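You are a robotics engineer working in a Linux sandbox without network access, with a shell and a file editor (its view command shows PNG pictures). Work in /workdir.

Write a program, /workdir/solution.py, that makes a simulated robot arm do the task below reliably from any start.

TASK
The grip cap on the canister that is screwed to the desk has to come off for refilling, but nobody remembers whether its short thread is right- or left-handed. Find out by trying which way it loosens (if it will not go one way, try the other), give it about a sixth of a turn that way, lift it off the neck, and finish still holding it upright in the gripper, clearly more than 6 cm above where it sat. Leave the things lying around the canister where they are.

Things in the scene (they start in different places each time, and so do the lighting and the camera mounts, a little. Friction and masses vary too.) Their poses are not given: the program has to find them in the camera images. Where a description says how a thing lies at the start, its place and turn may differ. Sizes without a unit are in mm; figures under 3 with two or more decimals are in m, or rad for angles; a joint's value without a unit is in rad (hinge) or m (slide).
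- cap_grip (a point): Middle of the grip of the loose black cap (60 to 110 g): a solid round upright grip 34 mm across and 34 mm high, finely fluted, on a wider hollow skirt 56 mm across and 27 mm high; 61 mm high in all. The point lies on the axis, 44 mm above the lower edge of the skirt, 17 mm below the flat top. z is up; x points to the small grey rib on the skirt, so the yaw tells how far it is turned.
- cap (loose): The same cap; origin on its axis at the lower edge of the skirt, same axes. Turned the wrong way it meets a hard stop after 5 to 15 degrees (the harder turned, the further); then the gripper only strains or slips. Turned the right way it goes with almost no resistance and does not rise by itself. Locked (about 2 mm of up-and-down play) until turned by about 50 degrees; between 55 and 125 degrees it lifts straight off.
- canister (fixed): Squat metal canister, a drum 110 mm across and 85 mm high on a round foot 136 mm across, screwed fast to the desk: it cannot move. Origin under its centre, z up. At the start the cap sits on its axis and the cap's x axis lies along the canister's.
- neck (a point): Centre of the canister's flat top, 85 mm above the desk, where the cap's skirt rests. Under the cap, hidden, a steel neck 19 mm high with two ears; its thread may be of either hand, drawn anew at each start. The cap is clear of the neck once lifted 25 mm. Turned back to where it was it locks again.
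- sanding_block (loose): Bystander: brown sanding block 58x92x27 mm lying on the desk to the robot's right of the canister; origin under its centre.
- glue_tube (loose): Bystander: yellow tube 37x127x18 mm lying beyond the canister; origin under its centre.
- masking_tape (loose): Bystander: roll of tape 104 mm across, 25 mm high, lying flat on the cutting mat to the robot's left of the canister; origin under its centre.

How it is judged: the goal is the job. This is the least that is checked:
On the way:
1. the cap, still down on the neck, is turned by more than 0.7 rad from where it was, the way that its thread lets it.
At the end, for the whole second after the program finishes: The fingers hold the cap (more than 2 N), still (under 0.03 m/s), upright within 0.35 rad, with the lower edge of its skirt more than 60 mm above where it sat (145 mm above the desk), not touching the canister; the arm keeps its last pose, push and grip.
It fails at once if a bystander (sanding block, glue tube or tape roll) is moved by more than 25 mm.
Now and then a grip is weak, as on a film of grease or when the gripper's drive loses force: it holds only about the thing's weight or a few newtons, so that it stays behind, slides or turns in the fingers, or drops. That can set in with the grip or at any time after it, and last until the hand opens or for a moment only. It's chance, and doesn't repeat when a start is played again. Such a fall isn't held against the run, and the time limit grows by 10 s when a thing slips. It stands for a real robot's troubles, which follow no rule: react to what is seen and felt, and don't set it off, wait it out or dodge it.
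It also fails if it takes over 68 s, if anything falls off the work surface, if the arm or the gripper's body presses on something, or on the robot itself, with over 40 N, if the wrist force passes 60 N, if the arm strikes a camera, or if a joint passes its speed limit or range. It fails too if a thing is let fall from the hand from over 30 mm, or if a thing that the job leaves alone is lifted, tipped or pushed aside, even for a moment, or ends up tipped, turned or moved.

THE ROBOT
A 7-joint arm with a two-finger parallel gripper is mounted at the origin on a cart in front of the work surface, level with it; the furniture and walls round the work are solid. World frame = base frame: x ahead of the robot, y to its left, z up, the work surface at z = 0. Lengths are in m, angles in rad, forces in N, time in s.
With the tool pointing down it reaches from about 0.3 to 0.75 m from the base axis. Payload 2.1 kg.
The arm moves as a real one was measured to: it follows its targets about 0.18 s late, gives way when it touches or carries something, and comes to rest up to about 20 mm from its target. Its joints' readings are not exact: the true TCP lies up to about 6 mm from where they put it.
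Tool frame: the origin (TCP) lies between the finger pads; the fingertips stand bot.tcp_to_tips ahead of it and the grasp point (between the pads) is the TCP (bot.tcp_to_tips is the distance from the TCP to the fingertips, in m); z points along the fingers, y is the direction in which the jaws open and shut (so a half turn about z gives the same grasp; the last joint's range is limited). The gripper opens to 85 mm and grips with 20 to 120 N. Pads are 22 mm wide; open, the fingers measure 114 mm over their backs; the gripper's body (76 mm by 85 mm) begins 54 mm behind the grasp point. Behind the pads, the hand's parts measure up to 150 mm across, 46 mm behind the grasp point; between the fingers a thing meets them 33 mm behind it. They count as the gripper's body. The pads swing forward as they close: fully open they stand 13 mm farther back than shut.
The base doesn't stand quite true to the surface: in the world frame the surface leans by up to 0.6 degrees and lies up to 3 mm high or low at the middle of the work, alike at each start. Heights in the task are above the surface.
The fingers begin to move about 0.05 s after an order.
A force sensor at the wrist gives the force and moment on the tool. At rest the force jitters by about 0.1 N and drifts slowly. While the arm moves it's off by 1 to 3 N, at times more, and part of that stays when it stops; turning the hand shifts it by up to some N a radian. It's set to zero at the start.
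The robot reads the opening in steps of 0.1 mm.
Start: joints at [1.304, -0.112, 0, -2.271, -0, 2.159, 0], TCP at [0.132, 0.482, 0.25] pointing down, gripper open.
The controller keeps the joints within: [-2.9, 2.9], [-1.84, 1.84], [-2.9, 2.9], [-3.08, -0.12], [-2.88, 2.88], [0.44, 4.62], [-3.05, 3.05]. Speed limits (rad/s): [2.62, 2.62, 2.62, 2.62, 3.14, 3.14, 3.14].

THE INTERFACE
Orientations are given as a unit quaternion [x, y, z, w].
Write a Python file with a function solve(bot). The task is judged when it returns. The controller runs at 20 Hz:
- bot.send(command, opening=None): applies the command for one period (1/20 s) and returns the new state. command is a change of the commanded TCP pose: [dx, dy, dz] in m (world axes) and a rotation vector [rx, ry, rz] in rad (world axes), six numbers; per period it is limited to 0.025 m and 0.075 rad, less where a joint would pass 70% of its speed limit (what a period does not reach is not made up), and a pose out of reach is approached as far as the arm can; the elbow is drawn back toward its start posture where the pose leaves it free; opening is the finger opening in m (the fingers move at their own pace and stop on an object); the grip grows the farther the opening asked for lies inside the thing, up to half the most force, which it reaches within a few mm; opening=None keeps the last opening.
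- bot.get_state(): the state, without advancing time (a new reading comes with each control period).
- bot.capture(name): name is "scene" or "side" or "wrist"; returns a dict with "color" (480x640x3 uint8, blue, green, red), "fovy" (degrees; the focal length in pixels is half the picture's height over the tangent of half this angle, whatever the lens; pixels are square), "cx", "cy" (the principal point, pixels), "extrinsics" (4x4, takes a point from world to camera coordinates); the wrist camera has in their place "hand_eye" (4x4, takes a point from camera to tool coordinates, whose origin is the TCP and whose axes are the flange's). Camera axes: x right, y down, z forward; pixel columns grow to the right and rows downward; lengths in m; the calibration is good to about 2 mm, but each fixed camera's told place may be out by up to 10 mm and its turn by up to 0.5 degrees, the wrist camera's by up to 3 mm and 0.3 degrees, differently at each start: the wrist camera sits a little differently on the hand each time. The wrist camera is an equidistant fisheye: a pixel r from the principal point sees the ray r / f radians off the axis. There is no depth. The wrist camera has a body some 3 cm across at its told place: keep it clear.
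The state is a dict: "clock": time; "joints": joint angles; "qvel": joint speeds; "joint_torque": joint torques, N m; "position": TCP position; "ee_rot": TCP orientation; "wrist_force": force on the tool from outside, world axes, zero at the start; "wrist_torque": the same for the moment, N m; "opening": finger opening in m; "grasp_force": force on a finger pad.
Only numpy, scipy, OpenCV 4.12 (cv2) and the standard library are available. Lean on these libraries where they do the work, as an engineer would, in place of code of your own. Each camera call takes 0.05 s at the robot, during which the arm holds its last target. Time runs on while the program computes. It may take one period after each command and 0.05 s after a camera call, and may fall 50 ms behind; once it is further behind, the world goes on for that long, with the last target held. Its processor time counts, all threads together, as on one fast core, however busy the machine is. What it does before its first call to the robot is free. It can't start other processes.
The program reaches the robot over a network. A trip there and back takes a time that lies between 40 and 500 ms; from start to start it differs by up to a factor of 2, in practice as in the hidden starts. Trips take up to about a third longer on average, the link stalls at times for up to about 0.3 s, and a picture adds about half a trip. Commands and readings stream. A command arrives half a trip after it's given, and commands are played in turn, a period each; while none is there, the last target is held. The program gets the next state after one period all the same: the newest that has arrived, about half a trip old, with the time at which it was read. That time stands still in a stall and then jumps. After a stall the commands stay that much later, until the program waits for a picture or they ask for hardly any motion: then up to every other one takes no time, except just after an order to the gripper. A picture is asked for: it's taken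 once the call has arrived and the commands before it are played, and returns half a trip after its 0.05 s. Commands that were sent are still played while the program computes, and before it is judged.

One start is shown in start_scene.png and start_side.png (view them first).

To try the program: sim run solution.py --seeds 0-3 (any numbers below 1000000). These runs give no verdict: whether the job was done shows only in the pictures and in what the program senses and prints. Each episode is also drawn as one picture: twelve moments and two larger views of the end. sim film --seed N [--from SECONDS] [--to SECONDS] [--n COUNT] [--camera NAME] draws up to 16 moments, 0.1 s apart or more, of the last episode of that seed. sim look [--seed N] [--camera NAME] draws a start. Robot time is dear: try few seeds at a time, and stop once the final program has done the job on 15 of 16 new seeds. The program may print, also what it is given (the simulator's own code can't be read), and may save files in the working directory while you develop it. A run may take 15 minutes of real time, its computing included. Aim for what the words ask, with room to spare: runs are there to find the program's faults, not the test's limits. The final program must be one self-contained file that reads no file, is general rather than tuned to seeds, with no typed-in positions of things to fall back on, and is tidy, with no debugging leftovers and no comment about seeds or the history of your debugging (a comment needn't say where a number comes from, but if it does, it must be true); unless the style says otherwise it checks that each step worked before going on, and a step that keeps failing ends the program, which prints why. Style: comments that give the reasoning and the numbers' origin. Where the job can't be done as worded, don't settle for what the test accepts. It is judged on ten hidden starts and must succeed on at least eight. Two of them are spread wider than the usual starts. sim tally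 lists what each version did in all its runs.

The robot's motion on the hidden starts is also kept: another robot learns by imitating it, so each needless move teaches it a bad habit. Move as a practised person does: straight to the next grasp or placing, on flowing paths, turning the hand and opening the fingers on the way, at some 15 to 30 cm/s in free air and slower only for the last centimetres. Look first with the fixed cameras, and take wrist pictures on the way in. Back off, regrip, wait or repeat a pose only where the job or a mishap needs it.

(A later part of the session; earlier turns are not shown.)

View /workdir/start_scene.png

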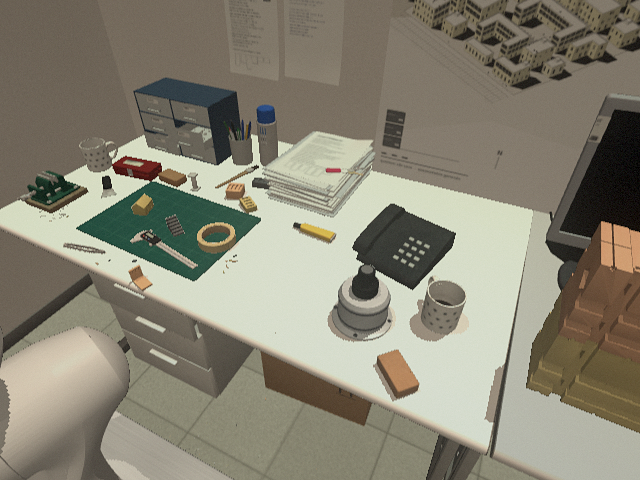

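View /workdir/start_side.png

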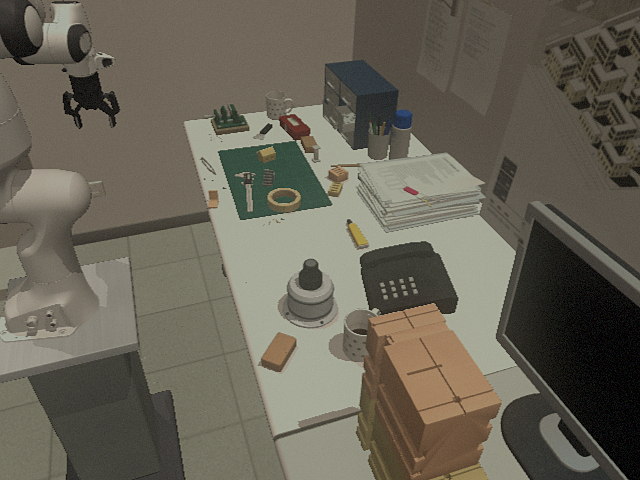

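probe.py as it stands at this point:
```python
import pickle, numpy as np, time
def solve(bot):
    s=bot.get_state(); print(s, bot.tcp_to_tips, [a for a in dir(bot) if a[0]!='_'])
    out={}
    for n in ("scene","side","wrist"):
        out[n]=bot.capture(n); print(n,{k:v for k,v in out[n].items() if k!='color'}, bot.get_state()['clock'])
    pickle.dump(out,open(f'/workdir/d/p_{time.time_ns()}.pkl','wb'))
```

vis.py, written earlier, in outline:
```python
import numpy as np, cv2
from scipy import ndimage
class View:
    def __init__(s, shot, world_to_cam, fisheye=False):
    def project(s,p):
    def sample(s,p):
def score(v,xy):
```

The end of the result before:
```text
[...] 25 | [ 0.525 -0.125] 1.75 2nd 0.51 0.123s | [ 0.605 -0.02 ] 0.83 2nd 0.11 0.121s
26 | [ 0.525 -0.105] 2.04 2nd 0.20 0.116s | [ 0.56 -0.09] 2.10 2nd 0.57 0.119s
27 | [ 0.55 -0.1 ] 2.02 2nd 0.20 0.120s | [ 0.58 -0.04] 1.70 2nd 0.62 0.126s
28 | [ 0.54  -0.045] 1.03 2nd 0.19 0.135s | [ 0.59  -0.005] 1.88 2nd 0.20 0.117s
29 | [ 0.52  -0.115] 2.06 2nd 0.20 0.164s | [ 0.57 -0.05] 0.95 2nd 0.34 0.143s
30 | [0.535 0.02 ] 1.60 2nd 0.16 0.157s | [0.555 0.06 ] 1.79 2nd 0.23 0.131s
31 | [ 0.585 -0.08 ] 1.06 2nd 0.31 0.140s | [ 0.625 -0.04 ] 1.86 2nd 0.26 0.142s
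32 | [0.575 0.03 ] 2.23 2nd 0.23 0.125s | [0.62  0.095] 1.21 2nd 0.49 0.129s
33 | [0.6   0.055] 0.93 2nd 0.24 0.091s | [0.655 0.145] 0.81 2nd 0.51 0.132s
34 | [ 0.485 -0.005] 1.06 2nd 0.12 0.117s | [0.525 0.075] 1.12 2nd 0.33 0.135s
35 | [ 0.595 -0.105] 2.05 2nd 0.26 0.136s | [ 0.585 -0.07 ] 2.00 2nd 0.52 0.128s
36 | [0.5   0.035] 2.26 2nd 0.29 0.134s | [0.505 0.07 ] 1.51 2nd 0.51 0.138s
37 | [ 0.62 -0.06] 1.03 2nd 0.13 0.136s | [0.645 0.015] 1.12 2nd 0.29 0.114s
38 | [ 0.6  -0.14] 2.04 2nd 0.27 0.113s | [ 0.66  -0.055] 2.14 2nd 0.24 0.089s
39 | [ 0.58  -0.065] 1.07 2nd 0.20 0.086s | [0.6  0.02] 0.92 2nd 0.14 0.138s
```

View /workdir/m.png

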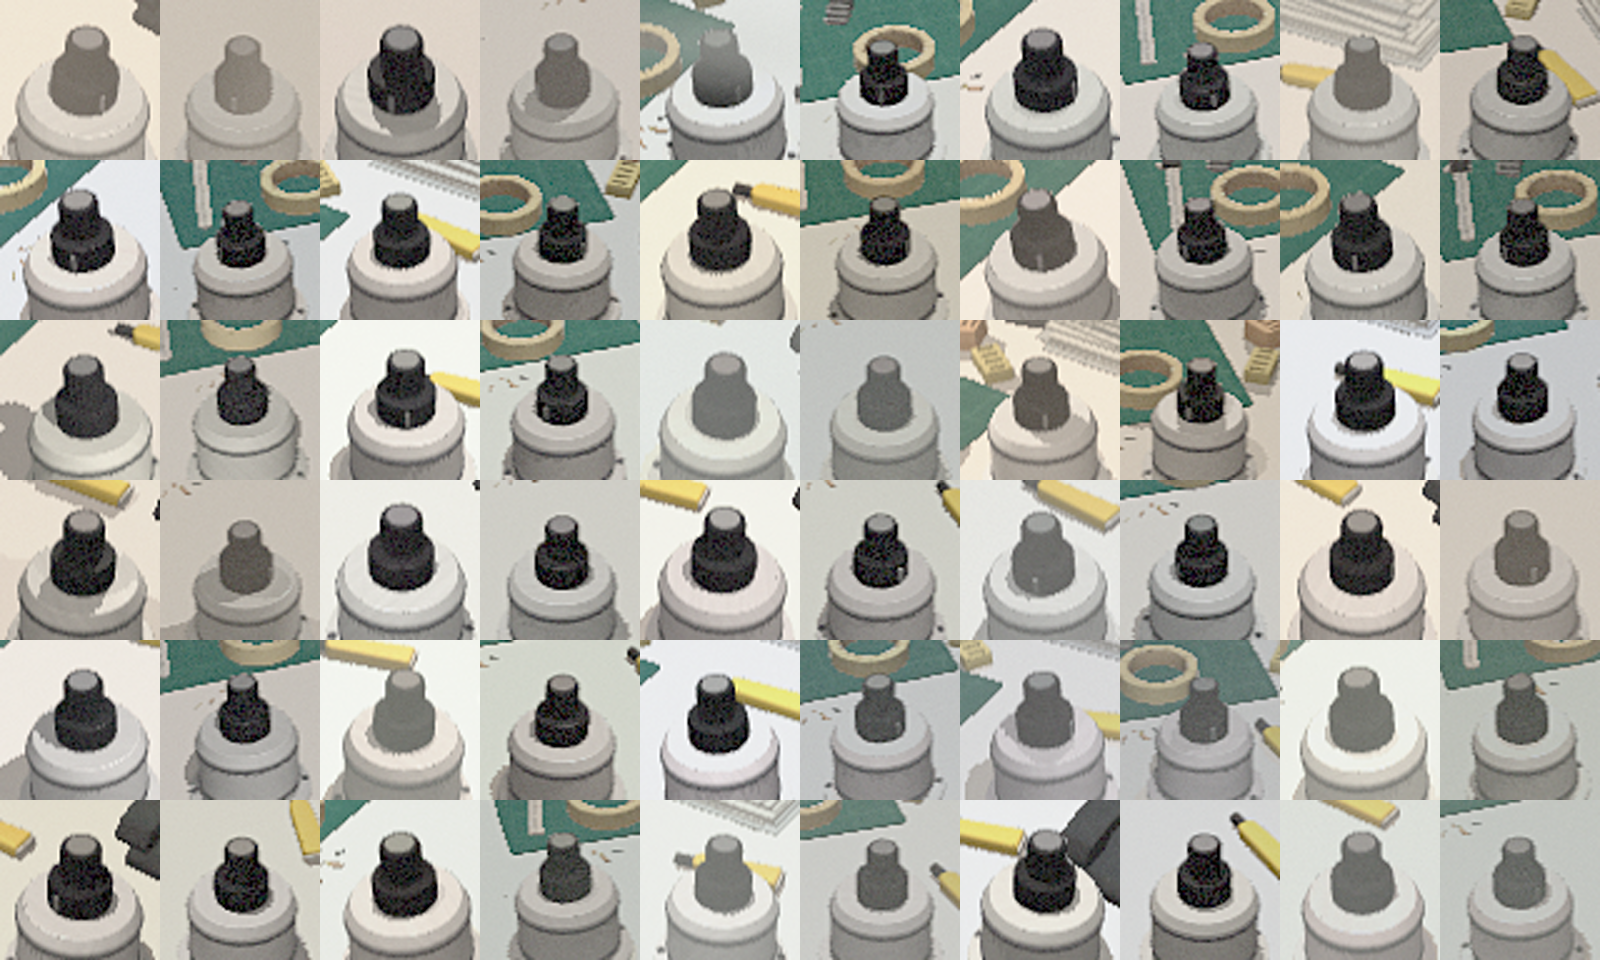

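```bash
cd /workdir; (cat vis.py; cat <<'E'
import pickle,time
from scipy.spatial.transform import Rotation as Rot
def solve(bot):
    log=[];shots=[]
    xs=np.arange(.3,.8,.005); ys=np.arange(-.35,.35,.005)
    xy=np.stack(np.meshgrid(xs,ys,indexing='ij'),-1).reshape(-1,2)
    est=[]
    for c in('scene','side'):
        sh=bot.capture(c); shots.append((c,sh,bot.get_state())); S=score(View(sh,sh['extrinsics']),xy); est.append(xy[S.argmax()]); print(c,est[-1],S.max())
    p=np.mean(est,0)
    s=bot.get_state(); cmd=[s['position'].copy(),Rot.from_quat(s['ee_rot'])]
    def step(P,R,o=None):
        st=bot.send(np.r_[P-cmd[0],(R*cmd[1].inv()).as_rotvec()],o); cmd[0]=P;cmd[1]=R; log.append((P,R.as_quat(),st)); return st
    def go(P,R,T):
        P0,R0=cmd; rv=(R*R0.inv()).as_rotvec(); n=int(T*20)
        for i in range(1,n+1):
            u=i/n;u=u*u*(3-2*u); step(P0+(P-P0)*u,Rot.from_rotvec(rv*u)*R0)
    def wait(T):
        for i in range(int(T*20)): step(*cmd)
    def snap():
        sh=bot.capture('wrist'); shots.append(('wrist',sh,bot.get_state()))
    down=lambda yaw:Rot.from_euler('z',yaw)*Rot.from_euler('x',np.pi)
    az=np.arctan2(p[1],p[0])
    go(np.r_[p,.25],down(az),3.2); snap(); wait(1); snap()
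    go(np.r_[p,.2],down(az),.6); wait(1); snap()
    go(np.r_[p,.2],down(az+1.1),1.2); wait(1); snap()
    go(np.r_[p,.2],down(az-1.1),2); wait(1); snap()
    go(np.r_[p,.18],down(az),1.2); wait(1); snap()
    pickle.dump((log,shots,p),open(f'/workdir/d/q_{p[0]:.3f}_{p[1]:.3f}.pkl','wb'))
E
) > probe.py; sim run probe.py --seeds 10-11; ls d pics
```

```text
seed 10: ran (16.67 s)
  peaks (forces smoothed over 0.04 s; joint_speed as a share of its limit): {'wrist_N': 0.97, 'joint_speed': 0.48}
  printed:
    scene [ 0.545 -0.125] 0.922225
    side [ 0.53  -0.115] 0.4574523
seed 11: ran (17.06 s, 0.06 s of it while the program computed)
  peaks (forces smoothed over 0.04 s; joint_speed as a share of its limit): {'wrist_N': 0.85, 'joint_speed': 0.48}
  printed:
    scene [ 0.48 -0.08] 1.6447315
    side [ 0.49  -0.065] 0.65887356
seed 10 drawn, picture: /workdir/pics/film_4_10.png
seed 11 drawn, picture: /workdir/pics/film_4_11.png
2 run
d:
p_1799217231854624800.pkl
p_1799217232654561753.pkl
q_0.485_-0.072.pkl
q_0.538_-0.120.pkl

pics:
film_4_10.png
film_4_11.png
look_1.png
look_2.png
look_3.png
look_4.png
look_5.png
look_6.png
look_7.png
```

```bash
cd /workdir; cat > t2.py <<'E'
import pickle,glob,cv2,numpy as np
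from scipy.spatial.transform import Rotation as Rot
np.set_printoptions(precision=3,suppress=True,linewidth=200)
ims=[]
for f in sorted(glob.glob('d/q_*')):
    log,shots,p=pickle.load(open(f,'rb'))
    ims+=[shots[i][1]['color'] for i in (3,5,7)]
    print([round(s[2]['clock'],2) for s in shots])
    for P,q,s in log[::5]:
        print(f"{s['clock']:.2f}",P,(s['position']-P)*1000,np.degrees((Rot.from_quat(s['ee_rot'])*Rot.from_quat(q).inv()).as_rotvec()),s['wrist_force'],s['wrist_torque'])
cv2.imwrite('m.png',np.vstack([np.hstack(ims[:3]),np.hstack(ims[3:])]))
E
python3 t2.py
```

View /workdir/m.png

```text
[0.18, 0.53, 4.19, 5.47, 7.36, 9.87, 13.11, 15.68]
0.57 [0.132 0.482 0.248] [-0.25   0.404 -0.002] [0.001 0.    0.059] [-0.01  -0.112 -0.007] [-0.    -0.001  0.006]
0.83 [0.14  0.468 0.249] [-8.721 13.705 -0.034] [-0.003  0.005  2.055] [-0.101 -0.105  0.238] [-0.002  0.002  0.003]
1.06 [0.159 0.438 0.249] [-25.104  41.155  -1.849] [-0.208  0.114  6.163] [-0.643  0.388  0.5  ] [0.037 0.035 0.003]
1.32 [0.187 0.395 0.249] [-34.594  64.858  -6.527] [-0.813  0.579  9.503] [-0.549  0.044 -0.514] [0.065 0.001 0.002]
1.58 [0.221 0.342 0.249] [-41.483  79.676  -5.186] [-0.643  1.069 11.467] [-0.941  0.725  0.54 ] [ 0.05  -0.007  0.003]
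1.83 [0.259 0.282 0.249] [-45.943  89.759  -3.998] [-0.387  0.982 13.12 ] [ 0.279 -0.129  0.013] [ 0.026 -0.017  0.002]
2.08 [0.3   0.218 0.249] [-48.556  96.488  -4.085] [-0.057  0.659 14.262] [-0.561  0.354  0.793] [ 0.038 -0.017  0.003]
2.33 [0.341 0.153 0.249] [-48.843  95.591  -3.824] [ 0.139  0.483 14.588] [ 0.128 -0.543 -0.252] [ 0.019 -0.018  0.01 ]
2.58 [0.381 0.091 0.25 ] [-48.464  90.716  -3.249] [ 0.376  0.207 14.007] [-0.11   0.039  0.816] [ 0.04  -0.083  0.001]
2.83 [0.417 0.034 0.25 ] [-55.341  83.28   -4.621] [ 0.683  0.296 12.931] [ 0.508 -0.797  0.114] [-0.001 -0.02   0.007]
3.08 [ 0.447 -0.013  0.25 ] [-54.994  70.745   0.377] [ 1.204 -0.196 10.487] [-0.546 -0.357  1.155] [-0.009 -0.007  0.005]
3.33 [ 0.47  -0.049  0.25 ] [-45.471  53.734   0.64 ] [ 0.235 -0.417  8.188] [ 0.269  0.277 -0.424] [-0.006 -0.03   0.006]
3.58 [ 0.483 -0.069  0.25 ] [-33.023  35.18   -0.52 ] [-0.242 -0.184  5.004] [-0.917 -0.297  0.386] [ 0.015 -0.035  0.007]
4.28 [ 0.485 -0.072  0.25 ] [-7.492  1.18  -2.447] [-0.572  0.134 -0.504] [-0.755  0.747  0.047] [ 0.059 -0.041  0.004]
4.53 [ 0.485 -0.072  0.25 ] [-7.376  1.377 -2.175] [-0.581  0.106 -0.523] [-0.674  0.762  0.151] [ 0.059 -0.04   0.01 ]
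4.78 [ 0.485 -0.072  0.25 ] [-7.345  1.217 -1.496] [-0.599  0.045 -0.7  ] [-0.684  0.678  0.123] [ 0.059 -0.038  0.003]
5.04 [ 0.485 -0.072  0.25 ] [-7.417  1.202 -1.491] [-0.628  0.069 -0.724] [-0.563  0.642  0.334] [ 0.06  -0.035  0.009]
5.58 [ 0.485 -0.072  0.246] [-7.547  1.13   2.111] [-0.687  0.118 -0.727] [-0.684  0.646  0.142] [ 0.061 -0.04   0.012]
5.83 [ 0.485 -0.072  0.219] [-7.588  1.209 29.329] [-0.691  0.153 -0.727] [-0.62   0.475  0.226] [ 0.057 -0.034  0.006]
6.08 [ 0.485 -0.072  0.2  ] [-3.969  0.568 36.806] [-0.69   0.083 -0.726] [-1.003  0.8    1.018] [ 0.057 -0.057  0.006]
6.33 [ 0.485 -0.072  0.2  ] [-2.651  0.241  5.779] [-0.825  0.473 -0.7  ] [-0.304  0.029 -1.15 ] [ 0.069 -0.049  0.006]
6.57 [ 0.485 -0.072  0.2  ] [-2.635  0.029 -2.159] [-0.91   0.788 -0.708] [-0.655  0.799  0.711] [ 0.07  -0.071  0.011]
6.82 [ 0.485 -0.072  0.2  ] [-2.504 -0.23  -1.981] [-0.904  0.744 -0.723] [-0.846  1.059 -0.026] [ 0.063 -0.048  0.009]
7.07 [ 0.485 -0.072  0.2  ] [-2.478 -0.189 -1.866] [-0.897  0.732 -0.724] [-0.718  0.991  0.007] [ 0.058 -0.056  0.01 ]
7.62 [ 0.485 -0.072  0.2  ] [-2.44  -0.108 -1.736] [-0.939  0.663 -7.769] [-0.709  0.943  0.096] [ 0.063 -0.05   0.005]
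7.88 [ 0.485 -0.072  0.2  ] [-2.414 -0.    -1.693] [ -0.986   0.557 -20.194] [-0.845  0.502  0.446] [ 0.072 -0.054 -0.   ]
8.12 [ 0.485 -0.072  0.2  ] [-2.467 -0.287 -1.686] [ -0.88    0.516 -26.833] [-0.417  0.304  0.017] [ 0.058 -0.032  0.002]
8.37 [ 0.485 -0.072  0.2  ] [-2.492 -0.388 -1.68 ] [ -0.716   0.548 -24.467] [-0.811 -0.332  0.391] [ 0.038 -0.019  0.003]
8.62 [ 0.485 -0.072  0.2  ] [-2.507 -0.413 -1.691] [ -0.556   0.62  -11.389] [-0.608 -0.107  0.343] [ 0.025 -0.02   0.009]
8.88 [ 0.485 -0.072  0.2  ] [-2.474 -0.243 -1.651] [-0.512  0.658 -2.285] [ 0.085 -0.344  0.522] [ 0.016 -0.008  0.007]
9.11 [ 0.485 -0.072  0.2  ] [-2.382  0.245 -1.592] [-0.548  0.663 -0.925] [-0.373 -0.277  0.17 ] [ 0.017 -0.011  0.009]
9.37 [ 0.485 -0.072  0.2  ] [-2.364  0.239 -1.536] [-0.592  0.663 -0.757] [-0.426 -0.213  0.478] [ 0.02  -0.012  0.001]
9.89 [ 0.485 -0.072  0.2  ] [-2.357  0.166 -1.452] [-0.605  0.658 -0.503] [-0.462 -0.112  0.348] [ 0.012 -0.013  0.006]
10.17 [ 0.485 -0.072  0.2  ] [-2.357  0.213 -1.456] [-0.553  0.695  6.911] [-0.382 -0.165  0.444] [ 0.018 -0.009  0.011]
10.41 [ 0.485 -0.072  0.2  ] [-2.515 -0.783 -1.432] [-0.139  0.651 20.075] [-0.363 -0.045  0.034] [-0.004 -0.002  0.008]
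10.66 [ 0.485 -0.072  0.2  ] [-2.549 -1.098 -1.388] [-0.128  0.675 28.923] [-0.469  0.143  0.41 ] [ 0.017 -0.018  0.002]
10.92 [ 0.485 -0.072  0.2  ] [-2.415 -0.228 -1.342] [-0.179  0.709 32.826] [-0.731  0.193 -0.449] [ 0.036 -0.027  0.008]
11.16 [ 0.485 -0.072  0.2  ] [-2.381 -0.127 -1.303] [-0.231  0.739 35.116] [-0.74   1.578  0.225] [ 0.051 -0.04   0.012]
11.41 [ 0.485 -0.072  0.2  ] [-2.373 -0.099 -1.277] [-0.306  0.759 32.895] [-1.139  0.934  0.201] [ 0.05  -0.068  0.014]
11.65 [ 0.485 -0.072  0.2  ] [-2.349 -0.008 -1.257] [-0.404  0.753 25.858] [-0.334  0.738  0.201] [ 0.053 -0.077  0.008]
11.91 [ 0.485 -0.072  0.2  ] [-2.367 -0.116 -1.254] [-0.518  0.712 13.623] [-0.865  1.139  0.317] [ 0.049 -0.103  0.005]
12.17 [ 0.485 -0.072  0.2  ] [-2.416 -0.43  -1.257] [-0.577  0.678  5.994] [-0.254  1.485  0.244] [ 0.046 -0.111  0.011]
12.41 [ 0.485 -0.072  0.2  ] [-2.47  -0.823 -1.248] [-0.583  0.672  4.947] [-0.039  1.302  0.278] [ 0.04  -0.1    0.004]
12.67 [ 0.485 -0.072  0.2  ] [-2.477 -0.859 -1.245] [-0.584  0.671  4.838] [-0.145  1.18  -0.067] [ 0.05  -0.108  0.009]
13.11 [ 0.485 -0.072  0.2  ] [-2.475 -0.857 -1.147] [-0.585  0.669  4.507] [-0.018  1.3    0.142] [ 0.044 -0.104  0.01 ]
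13.46 [ 0.485 -0.072  0.197] [-2.481 -0.857  1.872] [-0.639  0.619 -5.022] [-0.087  1.291  0.035] [ 0.045 -0.104  0.004]
13.69 [ 0.485 -0.072  0.191] [-2.378 -0.179  7.498] [ -0.722   0.535 -19.51 ] [-0.368  1.287  0.203] [ 0.06  -0.115  0.001]
13.96 [ 0.485 -0.072  0.185] [-2.585 -0.112 10.965] [ -0.73    0.43  -23.221] [-0.095  1.249 -0.148] [ 0.049 -0.087  0.005]
14.21 [ 0.485 -0.072  0.181] [-2.647 -0.101  8.692] [ -0.698   0.432 -18.124] [-0.885  0.69   0.036] [ 0.065 -0.074  0.008]
14.43 [ 0.485 -0.072  0.18 ] [-2.633 -0.773  4.52 ] [-0.636  0.518 -6.565] [-1.003  0.712 -0.007] [ 0.062 -0.059  0.008]
14.68 [ 0.485 -0.072  0.18 ] [-2.608 -0.827  1.813] [-0.588  0.595  1.409] [-0.781  0.804  0.691] [ 0.061 -0.052  0.008]
14.96 [ 0.485 -0.072  0.18 ] [-2.504 -0.392  1.723] [-0.583  0.597  2.498] [-0.438  0.89   0.605] [ 0.057 -0.046  0.011]
15.11 [ 0.485 -0.072  0.18 ] [-2.507 -0.389  1.717] [-0.582  0.598  2.564] [-0.574  0.778  0.553] [ 0.059 -0.051  0.008]
[0.16, 0.37, 3.9, 5.31, 7.22, 9.67, 12.9, 15.31]
0.42 [0.132 0.482 0.248] [-0.304  0.441  0.007] [0.001 0.    0.064] [ 0.048  0.034 -0.002] [-0.004  0.     0.   ]
0.68 [0.142 0.467 0.249] [-10.024  14.874  -0.033] [-0.003  0.005  2.157] [-0.181  0.01   0.08 ] [0.002 0.005 0.   ]
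0.91 [0.164 0.435 0.249] [-26.559  42.729  -3.011] [-0.345  0.184  6.117] [-0.389  0.717 -0.111] [ 0.047  0.03  -0.001]
1.18 [0.195 0.388 0.249] [-37.135  66.479  -6.2  ] [-0.783  0.667  9.591] [ 0.396 -0.822  0.311] [-0.036 -0.078  0.001]
1.43 [0.234 0.33  0.249] [-58.634  97.687  -4.974] [-0.61   1.017 13.737] [-1.274 -0.028  0.635] [ 0.071  0.034 -0.002]
1.68 [0.278 0.265 0.249] [-63.643 112.014  -4.654] [-0.5    1.014 15.855] [-0.338  0.795 -0.203] [ 0.04  -0.021  0.003]
1.93 [0.325 0.195 0.249] [-66.052 118.724  -3.98 ] [-0.08   0.675 17.101] [-0.435  0.766 -0.621] [ 0.032 -0.022 -0.008]
2.17 [0.372 0.125 0.249] [-67.888 118.903  -3.676] [ 0.183  0.386 17.507] [ 0.728  0.378 -0.012] [ 0.016 -0.016  0.004]
2.42 [0.418 0.057 0.25 ] [-69.765 113.447  -4.235] [ 0.335  0.217 16.594] [ 0.532  0.908 -0.712] [ 0.01  -0.054  0.003]
2.67 [ 0.459 -0.004  0.25 ] [-76.989 103.818  -2.31 ] [ 0.983  0.009 14.748] [-0.292  0.211 -0.89 ] [-0.014  0.001  0.006]
2.92 [ 0.494 -0.056  0.25 ] [-72.476  90.284   1.706] [ 0.726 -0.503 12.443] [ 0.34   0.477 -0.38 ] [ 0.004 -0.003 -0.   ]
3.17 [ 0.52  -0.094  0.25 ] [-60.106  70.874   0.869] [ 0.061 -0.405  9.714] [-0.17  -0.385 -0.437] [ 0.001 -0.018 -0.008]
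3.42 [ 0.535 -0.116  0.25 ] [-41.858  46.982  -0.237] [-0.098 -0.367  6.036] [ 0.602  0.571 -0.079] [ 0.005 -0.027  0.002]
3.98 [ 0.538 -0.12   0.25 ] [-4.995 -0.542 -3.745] [-0.886 -0.747 -0.542] [ 1.352  0.528 -0.074] [ 0.021 -0.014  0.001]
4.24 [ 0.538 -0.12   0.25 ] [-3.664  0.787 -3.571] [-0.9   -0.702 -0.41 ] [0.732 0.82  0.04 ] [ 0.06  -0.01  -0.002]
4.50 [ 0.538 -0.12   0.25 ] [-3.6    0.642 -3.541] [-0.863 -0.707 -0.429] [ 0.662  0.52  -0.03 ] [ 0.059 -0.002  0.001]
4.75 [ 0.538 -0.12   0.25 ] [-3.572  0.661 -3.635] [-0.826 -0.706 -0.433] [ 0.778  0.42  -0.105] [ 0.054 -0.009  0.003]
5.41 [ 0.538 -0.12   0.246] [-3.442  0.976 -0.031] [-0.768 -0.71  -0.407] [ 0.592  0.694 -0.163] [ 0.055 -0.006 -0.002]
5.54 [ 0.538 -0.12   0.219] [-3.437  0.983 27.451] [-0.765 -0.711 -0.406] [ 0.659  0.453 -0.174] [ 0.058 -0.014 -0.005]
5.91 [ 0.538 -0.12   0.2  ] [-4.803  0.649 36.039] [-0.794  0.297 -0.47 ] [0.698 1.231 0.313] [ 0.05  -0.007  0.003]
6.16 [ 0.538 -0.12   0.2  ] [-2.592  0.434 12.386] [-0.883  0.474 -0.691] [ 0.513 -0.03  -0.375] [ 0.055 -0.033 -0.002]
6.41 [ 0.538 -0.12   0.2  ] [-2.589  0.118 -2.424] [-0.966  0.905 -0.706] [ 0.782  0.731 -0.252] [ 0.059 -0.04  -0.008]
6.65 [ 0.538 -0.12   0.2  ] [-2.388  0.056 -2.611] [-0.865  0.851 -0.733] [0.654 0.619 0.013] [ 0.044 -0.031 -0.   ]
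6.91 [ 0.538 -0.12   0.2  ] [-2.304  0.326 -2.812] [-0.755  0.834 -0.73 ] [0.684 0.592 0.231] [ 0.052 -0.041 -0.003]
7.48 [ 0.538 -0.12   0.2  ] [-2.167  0.815 -3.088] [-0.645  0.771 -7.737] [0.733 0.665 0.25 ] [ 0.04  -0.025 -0.002]
7.72 [ 0.538 -0.12   0.2  ] [-2.06   1.301 -3.22 ] [ -0.637   0.707 -19.373] [0.599 0.151 0.386] [ 0.046 -0.03  -0.001]
7.98 [ 0.538 -0.12   0.2  ] [-2.214  0.797 -3.422] [ -0.524   0.704 -23.718] [ 0.454 -0.316  0.16 ] [ 0.036 -0.024  0.004]
8.23 [ 0.538 -0.12   0.2  ] [-2.301  0.6   -3.593] [ -0.356   0.729 -20.277] [-0.406  0.881  0.385] [ 0.016 -0.02   0.004]
8.48 [ 0.538 -0.12   0.2  ] [-2.274  0.896 -3.726] [-0.159  0.755 -8.899] [0.3   0.126 0.362] [-0.003 -0.01   0.004]
8.73 [ 0.538 -0.12   0.2  ] [-2.148  1.478 -3.774] [-0.041  0.752 -1.924] [-0.034  0.298  0.095] [-0.008 -0.013  0.001]
8.97 [ 0.538 -0.12   0.2  ] [-2.006  2.217 -3.816] [ 0.003  0.75  -1.089] [-0.184  0.067  0.059] [-0.005 -0.013 -0.005]
9.23 [ 0.538 -0.12   0.2  ] [-1.973  2.355 -3.83 ] [ 0.037  0.744 -1.012] [ 0.127 -0.102  0.17 ] [-0.005 -0.012 -0.001]
9.71 [ 0.538 -0.12   0.2  ] [-1.957  2.467 -3.864] [ 0.088  0.736 -0.778] [-0.124 -0.002 -0.077] [ 0.003 -0.013  0.001]
9.96 [ 0.538 -0.12   0.2  ] [-1.981  2.381 -3.866] [0.143 0.728 6.637] [-0.146  0.138  0.083] [ 0.004 -0.01  -0.002]
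10.22 [ 0.538 -0.12   0.2  ] [-2.409  0.416 -3.869] [ 0.218  0.712 18.213] [-0.146  0.205 -0.124] [-0.014 -0.     0.001]
10.46 [ 0.538 -0.12   0.2  ] [-2.425  0.393 -3.876] [ 0.268  0.7   25.991] [ 0.978 -0.368 -0.587] [ 0.016 -0.005  0.013]
10.72 [ 0.538 -0.12   0.2  ] [-2.4    0.387 -3.861] [ 0.285  0.689 29.13 ] [ 0.401  0.32  -0.198] [ 0.023 -0.011  0.015]
10.96 [ 0.538 -0.12   0.2  ] [-2.214  0.463 -3.812] [ 0.284  0.652 31.725] [ 1.205  1.012 -0.647] [ 0.022 -0.024  0.006]
11.22 [ 0.538 -0.12   0.2  ] [-2.06   0.992 -3.781] [ 0.238  0.663 29.078] [ 0.692  0.573 -0.364] [ 0.035 -0.061 -0.008]
11.47 [ 0.538 -0.12   0.2  ] [-2.017  1.187 -3.76 ] [ 0.157  0.687 21.994] [ 1.597  0.443 -0.15 ] [ 0.039 -0.053 -0.005]
11.72 [ 0.538 -0.12   0.2  ] [-2.045  1.015 -3.738] [ 0.075  0.699 11.216] [ 1.041  0.224 -0.076] [ 0.03  -0.082 -0.023]
11.97 [ 0.538 -0.12   0.2  ] [-2.055  0.979 -3.741] [0.038 0.702 5.387] [ 1.554  0.128 -0.078] [ 0.026 -0.077 -0.025]
12.21 [ 0.538 -0.12   0.2  ] [-2.059  0.978 -3.747] [0.034 0.703 4.677] [1.283 0.023 0.007] [ 0.022 -0.075 -0.027]
12.47 [ 0.538 -0.12   0.2  ] [-2.055  0.981 -3.746] [0.034 0.702 4.593] [ 1.265  0.022 -0.013] [ 0.028 -0.078 -0.025]
12.95 [ 0.538 -0.12   0.2  ] [-2.05   0.98  -3.638] [0.031 0.701 4.246] [1.507 0.235 0.127] [ 0.026 -0.077 -0.023]
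13.20 [ 0.538 -0.12   0.197] [-2.035  1.062 -0.613] [-0.026  0.701 -5.277] [1.363 0.031 0.116] [ 0.029 -0.078 -0.025]
13.43 [ 0.538 -0.12   0.191] [-1.647  2.838  4.995] [ -0.096   0.695 -21.371] [ 1.268  0.078 -0.03 ] [ 0.037 -0.077 -0.029]
13.68 [ 0.538 -0.12   0.185] [-1.274  3.512 10.672] [ -0.049   0.596 -28.064] [0.835 0.334 0.155] [ 0.038 -0.075 -0.017]
13.95 [ 0.538 -0.12   0.181] [-1.853  2.516  9.764] [  0.078   0.472 -22.124] [ 0.548  0.884 -0.301] [ 0.036 -0.038 -0.006]
14.18 [ 0.538 -0.12   0.18 ] [-1.836  2.622  4.651] [ 0.217  0.463 -8.809] [ 1.158  0.126 -0.43 ] [ 0.031 -0.024 -0.006]
14.45 [ 0.538 -0.12   0.18 ] [-1.678  3.008  1.262] [0.32  0.464 0.872] [ 0.526  0.262 -0.087] [ 0.03  -0.029  0.004]
14.69 [ 0.538 -0.12   0.18 ] [-1.492  3.656  1.152] [0.333 0.454 2.125] [ 0.637  0.772 -0.014] [ 0.03  -0.031 -0.005]
14.95 [ 0.538 -0.12   0.18 ] [-1.466  3.711  1.162] [0.334 0.451 2.252] [ 0.627  0.656 -0.04 ] [ 0.027 -0.029 -0.006]
```

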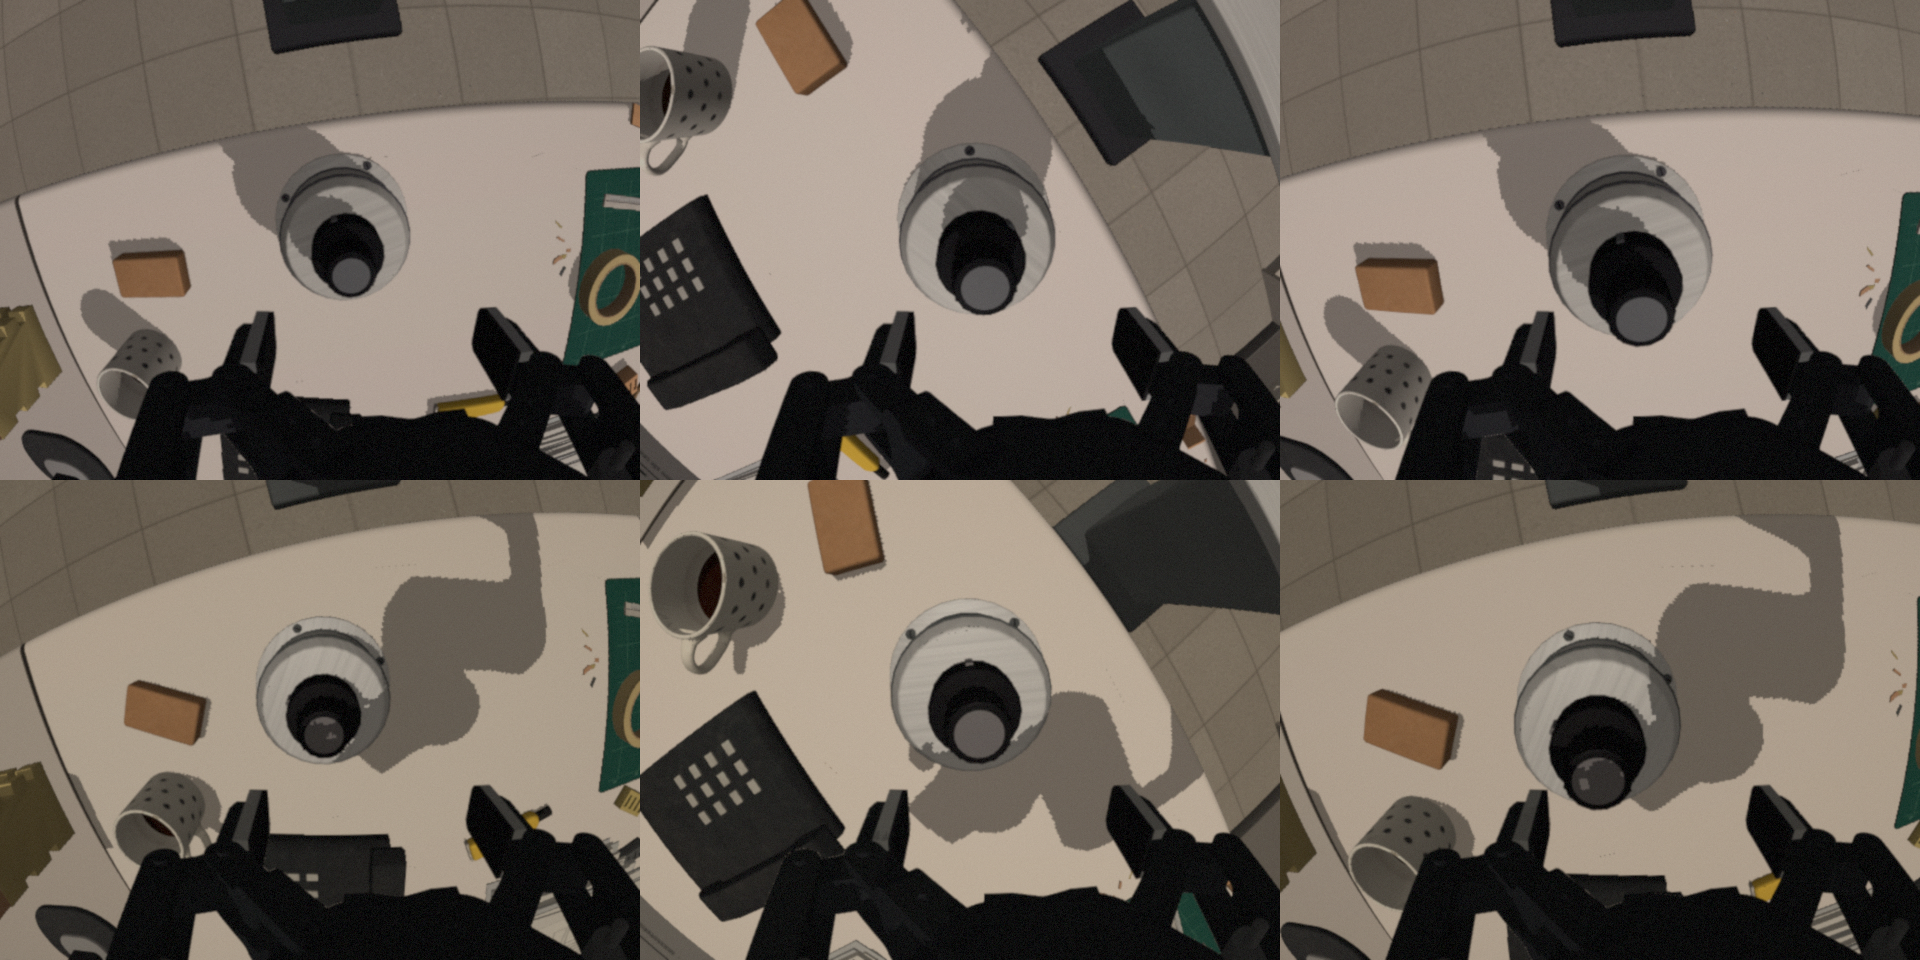

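```bash
cd /workdir; cat >> vis.py <<'E'
from scipy.optimize import least_squares
from scipy.spatial.transform import Rotation as Rot
def wrist_view(shot,st):
    T=np.eye(4);T[:3,:3]=Rot.from_quat(st['ee_rot']).as_matrix();T[:3,3]=st['position']
    return View(shot,np.linalg.inv(T@shot['hand_eye']),True)
def outline(v,base):
    a=np.linspace(0,2*np.pi,60,endpoint=False); rad=np.c_[np.cos(a),np.sin(a),0*a]
    ring=lambda r,z:rad*r+[0,0,z]
    parts=[np.r_[ring(SKIRT_R,0),ring(SKIRT_R,SKIRT_H)],np.r_[ring(GRIP_R,SKIRT_H),ring(GRIP_R,CAP_H)]]
    pts=np.concatenate(parts); out=np.tile(rad,(4,1))
    hulls=[cv2.convexHull(v.project(base+p).astype(np.float32)) for p in parts]
    uv=v.project(base+pts)
    keep=np.array([max(cv2.pointPolygonTest(h,(float(x),float(y)),True) for h in hulls)<.05 for x,y in uv])
    t=v.project(base+pts+1e-4*np.cross([0,0,1],out))-uv; n=t[:,::-1]*[1,-1]; n/=np.linalg.norm(n,axis=1)[:,None]
    n*=np.sign((n*(v.project(base+pts+1e-4*out)-uv)).sum(1))[:,None]
    return pts[keep],n[keep]
def fit(v,base,prior=.01):
    z0=base[2]
    for reach in(8,4,3):
        pts,n=outline(v,base); uv=v.project(base+pts)
        s=np.arange(-reach-2,reach+2.01,.25)
        L=cv2.remap(v.log,(uv[:,None]+n[:,None]*s[:,None]).astype(np.float32),None,cv2.INTER_LINEAR)
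        g=ndimage.gaussian_filter1d(np.exp(L),3,axis=1,order=1)[:,8:-8]
        k=g.argmax(1); i=np.arange(len(k)); step=L[i,k+16]-L[i,k]; ok=step>.25
        e=uv+n*s[k+8][:,None]
        f=lambda b:np.r_[((v.project(b+pts)-e)*n).sum(1)[ok],(b[2]-z0)/prior]
        r=least_squares(f,base,loss='soft_l1',f_scale=.5,x_scale=.001); base=r.x
    return base,(abs(r.fun[:-1])<1).sum()/len(pts),pts,e,r.fun
E
cat > t3.py <<'E'
from vis import *
import pickle,glob,time
np.set_printoptions(precision=4,suppress=True,linewidth=200)
cr=[]
for f in sorted(glob.glob('d/q_*')):
    log,shots,p=pickle.load(open(f,'rb'))
    for _,sh,st in shots[2:]:
        t=time.time();v=wrist_view(sh,st); g=np.arange(-.04,.04,.002); xy=p+np.stack(np.meshgrid(g,g),-1).reshape(-1,2)
        S=score(v,xy); b0=np.r_[xy[S.argmax()],NECK_Z]; b,q,pts,e,r=fit(v,b0)
        print(b0,S.max().round(2),b,round(q,2),r.std().round(2),round(time.time()-t,3))
        im=cv2.resize((255*(sh['color']/255)**.5).astype(np.uint8),None,fx=3,fy=3,interpolation=cv2.INTER_CUBIC)
        for u in v.project(b+pts): cv2.circle(im,tuple(np.round(u*3+1).astype(int)),1,(0,0,255),-1)
        u=(v.project(b+[0,0,.03])*3).astype(int); cr.append(im[u[1]-200:u[1]+200,u[0]-160:u[0]+160])
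cv2.imwrite('m.png',np.vstack([np.hstack(cr[:6]),np.hstack(cr[6:])]))
E
python3 t3.py
```

View /workdir/m.png

```text
[ 0.495  -0.0785  0.085 ] 1.51 [ 0.4996 -0.0783  0.0788] 1.0 0.29 0.066
[ 0.493  -0.0785  0.085 ] 1.53 [ 0.4983 -0.0785  0.0792] 1.0 0.31 0.038
[ 0.493  -0.0765  0.085 ] 1.63 [ 0.4977 -0.0779  0.081 ] 1.0 0.35 0.049
[ 0.491  -0.0785  0.085 ] 1.53 [ 0.4937 -0.074   0.0813] 0.95 0.55 0.054
[ 0.495  -0.0805  0.085 ] 1.46 [ 0.4962 -0.083   0.0807] 0.95 0.57 0.051
[ 0.493  -0.0785  0.085 ] 1.68 [ 0.4974 -0.0774  0.0816] 0.96 0.41 0.052
[ 0.5375 -0.146   0.085 ] 1.58 [ 0.5413 -0.148   0.078 ] 0.99 0.49 0.051
[ 0.5315 -0.142   0.085 ] 1.36 [ 0.537  -0.1426  0.0782] 0.96 0.61 0.053
[ 0.5315 -0.14    0.085 ] 1.61 [ 0.5365 -0.1416  0.0801] 0.95 0.56 0.052
[ 0.5335 -0.14    0.085 ] 1.72 [ 0.5363 -0.1372  0.081 ] 0.96 0.5 0.051
[ 0.5315 -0.138   0.085 ] 1.65 [ 0.5328 -0.144   0.0799] 0.97 0.4 0.054
[ 0.5335 -0.14    0.085 ] 1.56 [ 0.5366 -0.1412  0.0807] 0.95 0.56 0.053
```

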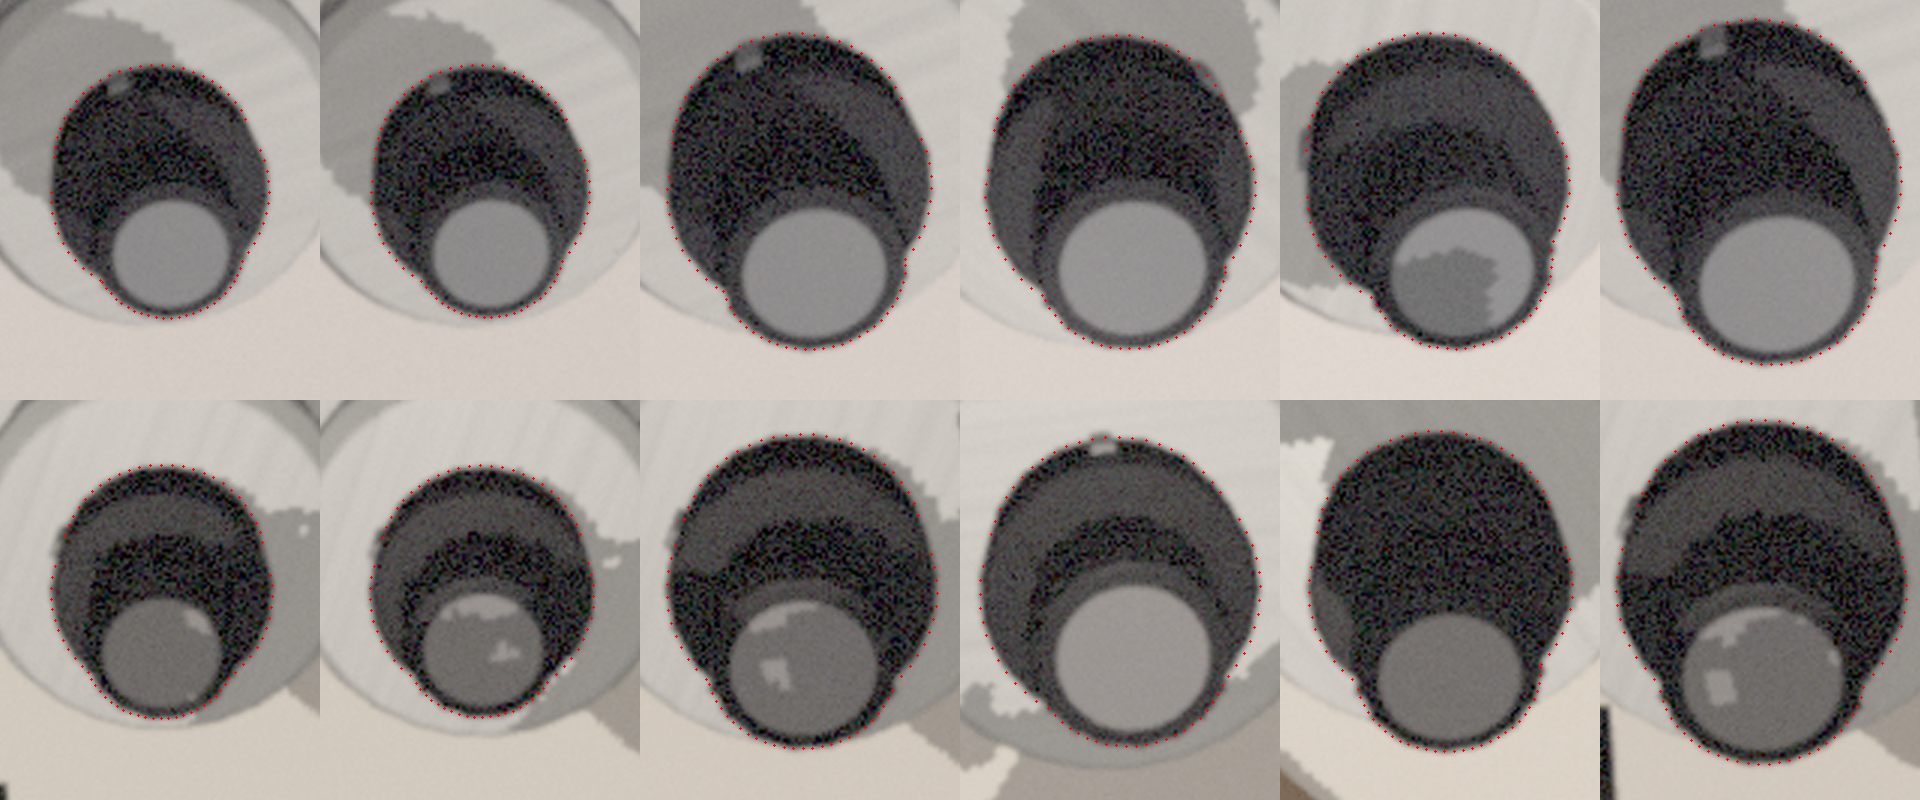

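```bash
cd /workdir; cat > t4.py <<'E'
from vis import *
import pickle,glob,time
np.set_printoptions(precision=4,suppress=True,linewidth=200)
D=[];X=[]
for j,f in enumerate(sorted(glob.glob('d/q_*'))):
    log,shots,p=pickle.load(open(f,'rb'))
    for _,sh,st in shots[3:]:
        v=wrist_view(sh,st); g=np.arange(-.04,.04,.002); xy=p+np.stack(np.meshgrid(g,g),-1).reshape(-1,2)
        S=score(v,xy); b0=np.r_[xy[S.argmax()],NECK_Z]; b,q,pts,e,r=fit(v,b0)
        uv=v.project(b+pts); t=v.project(b+pts+1e-4*np.cross([0,0,1],pts*[1,1,0]/.02))-uv; n=t[:,::-1]*[1,-1]; n/=np.linalg.norm(n,axis=1)[:,None]
        n*=np.sign((n*(v.project(b+pts*[1.01,1.01,1])-uv)).sum(1))[:,None]
        D.append((j,v,pts,e,n,Rot.from_quat(st['ee_rot'])))
    X+=list(b)+[0,0]
def res(x):
    o=[]
    for j,v,pts,e,n,R in D:
        P=pts.copy(); r=np.hypot(*pts[:,:2].T)
        sk=(r>.02)&(pts[:,2]>.01); gp=pts[:,2]>.05
        P[sk,:2]*=1-x[10]/.028; P[gp,:2]*=1-x[11]/.017
        o.append(((v.project(x[5*j:5*j+3]+R.apply([x[5*j+3],x[5*j+4],0])+P)-e)*n).sum(1)-x[12])
    return np.concatenate(o)
r=least_squares(res,X+[0,0,0],loss='soft_l1',f_scale=.5,x_scale='jac'); print(r.x,r.fun.std())
E
python3 t4.py
```

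```text
[ 0.4923 -0.079   0.0828  0.0042 -0.0017  0.5326 -0.1391  0.082   0.0034  0.0016 -0.0001 -0.0003  0.5878] 0.5910253614595032
```

```bash
cd /workdir; cat > solution.py <<'E'
"""Take a quarter-turn cap of unknown hand off a fixed canister and hold it up."""
import cv2
import numpy as np
from scipy import ndimage
from scipy.optimize import least_squares
from scipy.spatial.transform import Rotation as Rot

NECK_Z = 0.085
SKIRT_R, SKIRT_H = 0.028, 0.027
GRIP_R, CAP_H = 0.017, 0.061
DT = 0.05
UP = np.array([0.0, 0.0, 1.0])
GRASP_H = 0.053
HOVER_H = 0.120
EDGE_BIAS = 0.6


class Failure(Exception):
    pass


class View:
    def __init__(self, shot, world_to_camera, fisheye=False):
        self.pose, self.fisheye = world_to_camera, fisheye
        self.eye = np.linalg.inv(world_to_camera)[:3, 3]
        self.focal = shot["color"].shape[0] / 2 / np.tan(np.radians(shot["fovy"]) / 2)
        self.centre = np.array([shot["cx"], shot["cy"]])
        self.bright = shot["color"].max(axis=2).astype(np.float32) + 8

    def project(self, points):
        q = points @ self.pose[:3, :3].T + self.pose[:3, 3]
        if self.fisheye:
            r = np.hypot(q[..., 0], q[..., 1]) + 1e-12
            return self.centre + q[..., :2] * (self.focal * np.arctan2(r, q[..., 2]) / r)[..., None]
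        return self.centre + self.focal * q[..., :2] / q[..., 2:]

    def sample(self, pixels):
        return cv2.remap(self.bright, pixels.astype(np.float32), None, cv2.INTER_LINEAR, borderMode=cv2.BORDER_REPLICATE)


ON_CAP = ([(0.024, a, 0.006) for a in (-85, -50, -20, 20, 50, 85)] + [(0.023, a, 0.022) for a in (-90, 0, 90)]
          + [(0.012, a, h) for a in (-90, 90) for h in (0.036, 0.046)] + [(0.017, 0, 0.040)])
OFF_CAP = ([(0.036, a, 0.0) for a in (-110, -85, -55, -20, 20, 55, 85, 110)]
           + [(0.025, a, 0.055) for a in (-90, 90)] + [(0.034, a, 0.020) for a in (-90, 90)])


def cap_contrast(view, bases):
    to_eye = view.eye - bases
    facing = np.arctan2(to_eye[:, 1], to_eye[:, 0])[:, None]

    def levels(probes):
        radius, bearing, height = np.array(probes).T
        angle = facing + np.radians(bearing)
        offsets = np.stack([radius * np.cos(angle), radius * np.sin(angle), height + 0 * angle], axis=-1)
        return np.sort(np.log(view.sample(view.project(bases[:, None] + offsets))), axis=1)

    return levels(OFF_CAP)[:, :len(OFF_CAP) // 2].mean(axis=1) - levels(ON_CAP)[:, len(ON_CAP) // 2:].mean(axis=1)


def grid(xs, ys, zs):
    return np.stack(np.meshgrid(xs, ys, zs, indexing="ij"), axis=-1).reshape(-1, 3)


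def find_cap(bot):
    xs, ys = np.arange(0.30, 0.80, 0.005), np.arange(-0.45, 0.45, 0.005)
    bases = grid(xs, ys, [NECK_Z])
    shots = [bot.capture(name) for name in ("scene", "side")]
    scores = [cap_contrast(View(s, s["extrinsics"]), bases) for s in shots]
    votes = sum(ndimage.maximum_filter(np.maximum(s, 0).reshape(len(xs), -1), size=7) for s in scores)
    near = np.linalg.norm(bases - bases[votes.argmax()], axis=1) < 0.05
    found = [bases[near][s[near].argmax()] for s in scores if s[near].max() > 0.25]
    if not found:
        raise Failure("neither fixed camera shows the cap")
    return np.mean(found, axis=0)


def outline(view, base):
    angle = np.linspace(0, 2 * np.pi, 60, endpoint=False)
    radial = np.c_[np.cos(angle), np.sin(angle), 0 * angle]
    parts = [np.r_[radial * r + low * UP, radial * r + high * UP]
             for r, low, high in ((SKIRT_R, 0, SKIRT_H), (GRIP_R, SKIRT_H, CAP_H))]
    hulls = [cv2.convexHull(view.project(base + part).astype(np.float32)) for part in parts]
    points, radial = np.concatenate(parts), np.tile(radial, (4, 1))
    pixels = view.project(base + points)
    on_rim = np.array([all(cv2.pointPolygonTest(h, tuple(p), True) < 0.05 for h in hulls) for p in pixels])
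    along = view.project(base + points + 1e-4 * np.cross(UP, radial)) - pixels
    normals = along[:, ::-1] * [1, -1] / np.linalg.norm(along, axis=1, keepdims=True)
    normals *= np.sign((normals * (view.project(base + points + 1e-4 * radial) - pixels)).sum(axis=1))[:, None]
    return points[on_rim], normals[on_rim]


def fit_cap(view, base):
    start = base
    for reach in (8, 4, 3):
        points, normals = outline(view, base)
        pixels = view.project(base + points)
        steps = np.arange(-reach - 2, reach + 2.01, 0.25)
        profiles = view.sample(pixels[:, None] + normals[:, None] * steps[:, None])
        k = ndimage.gaussian_filter1d(profiles, 3, axis=1, order=1)[:, 8:-8].argmax(axis=1)
        rows = np.arange(len(k))
        clear = profiles[rows, k + 16] > 1.3 * profiles[rows, k]
        edges = pixels + normals * (steps[k + 8] + EDGE_BIAS)[:, None]

        def misfit(b):
            return np.r_[((view.project(b + points) - edges) * normals).sum(axis=1)[clear], (b - start) / 0.01]

        fit = least_squares(misfit, base, loss="soft_l1", f_scale=0.5, x_scale=0.001)
        base = fit.x
    return base, np.sum(np.abs(fit.fun[:-3]) < 1.2) / len(points)


def pointing_down(yaw):
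    return Rot.from_euler("xz", [np.pi, yaw])


class Arm:
    def __init__(self, bot):
        self.bot = bot
        self.state = bot.get_state()
        self.target = self.state["position"].copy()
        self.target_rot = Rot.from_quat(self.state["ee_rot"])
        self.yaw = self.target_rot.as_euler("xyz")[2]

    def step(self, move=(0, 0, 0), turn=0.0, opening=None):
        self.target = self.target + move
        self.yaw += turn
        rot = pointing_down(self.yaw)
        self.state = self.bot.send(np.r_[move, (rot * self.target_rot.inv()).as_rotvec()], opening)
        self.target_rot = rot
        return self.state

    @property
    def real_yaw(self):
        return self.yaw + (Rot.from_quat(self.state["ee_rot"]) * self.target_rot.inv()).as_rotvec()[2]

    def wrist_view(self):
        shot = self.bot.capture("wrist")
        self.state = self.bot.get_state()
        tool = np.eye(4)
        tool[:3, :3] = Rot.from_quat(self.state["ee_rot"]).as_matrix()
        tool[:3, 3] = self.state["position"]
        return View(shot, np.linalg.inv(tool @ shot["hand_eye"]), fisheye=True)


def ease(duration):
    u = np.linspace(0, 1, int(np.ceil(duration / DT)) + 1)
    return np.diff(u * u * (3 - 2 * u))


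def solve(bot):
    cap = find_cap(bot)
    arm = Arm(bot)
    way = cap + HOVER_H * UP - arm.target
    turn = np.arctan2(cap[1], cap[0]) - arm.yaw
    for d in ease(np.linalg.norm(way) / 0.23):
        arm.step(way * d, turn * d)
    for _ in range(4):
        arm.step()
    view = arm.wrist_view()
    g = np.arange(-0.05, 0.05, 0.0025)
    bases = cap + grid(g, g, [0])
    cap2, q = fit_cap(view, bases[cap_contrast(view, bases).argmax()])
    print(cap, cap2, q)
    goal = cap2 + GRASP_H * UP
    way = goal - arm.state["position"]
    for d in ease(1.0):
        arm.step(way * d, opening=0.065)
    for _ in range(15):
        arm.step()
    print("err", arm.state["position"] - goal)
    arm.wrist_view()
    for _ in range(25):
        arm.step(opening=0.02)
    arm.wrist_view()
    t0 = arm.state["wrist_torque"][2]
    for d in ease(1.2):
        arm.step(turn=0.45 * d)
    for _ in range(15):
        arm.step()
    blocked = abs(arm.state["wrist_torque"][2] - t0) > 0.2
    for d in ease(2):
        arm.step(turn=(-1.65 if blocked else 0.75) * d)
    for _ in range(15):
        arm.step()
    arm.wrist_view()
    f0 = arm.state["wrist_force"][2]
    for d in ease(3):
        if arm.step(0.09 * d * UP)["wrist_force"][2] - f0 < -10:
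            break
    for _ in range(15):
        arm.step()
    arm.wrist_view()
E
cat > tail.py <<'E'


import pickle as _pk, time as _tm
_solve = solve
class _Spy:
    def __init__(s, b): s.b=b; s.log=[]; s.shots=[]; s.tcp_to_tips=b.tcp_to_tips
    def get_state(s): return s.b.get_state()
    def send(s,c,opening=None):
        st=s.b.send(c,opening); s.log.append((np.array(c),opening,st)); return st
    def capture(s,n):
        sh=s.b.capture(n); s.shots.append((n,sh,s.b.get_state())); return sh
def solve(bot):
    np.set_printoptions(precision=4,suppress=True)
    spy=_Spy(bot); tag=str(_tm.time_ns())[-12:-3]
    try: _solve(spy)
    finally:
        print('LOG',tag); _pk.dump((spy.log,spy.shots),open(f'/workdir/d/r_{tag}.pkl','wb'))
E
cat > run.sh <<'E'
cat solution.py tail.py > dev.py; sim run dev.py --seeds $1
E
cat > show.py <<'E'
import pickle,sys,cv2,numpy as np
from scipy.spatial.transform import Rotation as Rot
np.set_printoptions(precision=2,suppress=True,linewidth=220,floatmode='fixed')
log,shots=pickle.load(open(f'd/r_{sys.argv[1]}.pkl','rb')); t0=float(sys.argv[2]); k=int(sys.argv[3])
P=shots[0][2]['position'].copy(); R=Rot.from_quat(shots[0][2]['ee_rot'])
print('shots',[round(s[2]['clock'],2) for s in shots])
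for i,(c,o,s) in enumerate(log):
    P=P+c[:3]; R=Rot.from_rotvec(c[3:])*R
    if s['clock']>t0 and i%k==0:
        e=np.degrees(Rot.from_quat(s['ee_rot']).as_euler('xyz'))
        print(f"{s['clock']:.2f} c",(P*1000).round(1),'p',(s['position']*1000).round(1),f"yaw {np.degrees(R.as_euler('xyz')[2]):.1f} {e[2]:.1f}",'F',s['wrist_force'],f"Tz {s['wrist_torque'][2]:.2f} o {s['opening']*1000:.1f} g {s['grasp_force']:.0f}")
E
sh run.sh 12-14
```

```text
seed 12: ran (17.94 s, 0.15 s of it while the program computed)
  peaks (forces smoothed over 0.04 s; joint_speed as a share of its limit): {'wrist_N': 7.46, 'joint_speed': 0.17}
  printed:
    [0.5775 0.1    0.085 ] [0.5905 0.0965 0.0866] 0.9743589743589743
    err [-0.0039  0.0018  0.0016]
    LOG 697152511
seed 13: ran (17.83 s, 0.14 s of it while the program computed)
  peaks (forces smoothed over 0.04 s; joint_speed as a share of its limit): {'wrist_N': 9.9, 'joint_speed': 0.41}
  printed:
    [0.5325 0.06   0.085 ] [0.5396 0.0537 0.087 ] 0.961038961038961
    err [-0.0012  0.0022  0.0005]
    LOG 697371640
seed 14: ran (18.0 s, 0.15 s of it while the program computed)
  peaks (forces smoothed over 0.04 s; joint_speed as a share of its limit): {'wrist_N': 4.77, 'joint_speed': 0.27}
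  printed:
    [0.7025 0.02   0.085 ] [0.7054 0.0118 0.0867] 0.92
    err [-0.0019  0.0026 -0.0003]
    LOG 697132986
seed 12 drawn, picture: /workdir/pics/film_7_12.png
seed 13 drawn, picture: /workdir/pics/film_7_13.png
seed 14 drawn, picture: /workdir/pics/film_7_14.png
3 run
```

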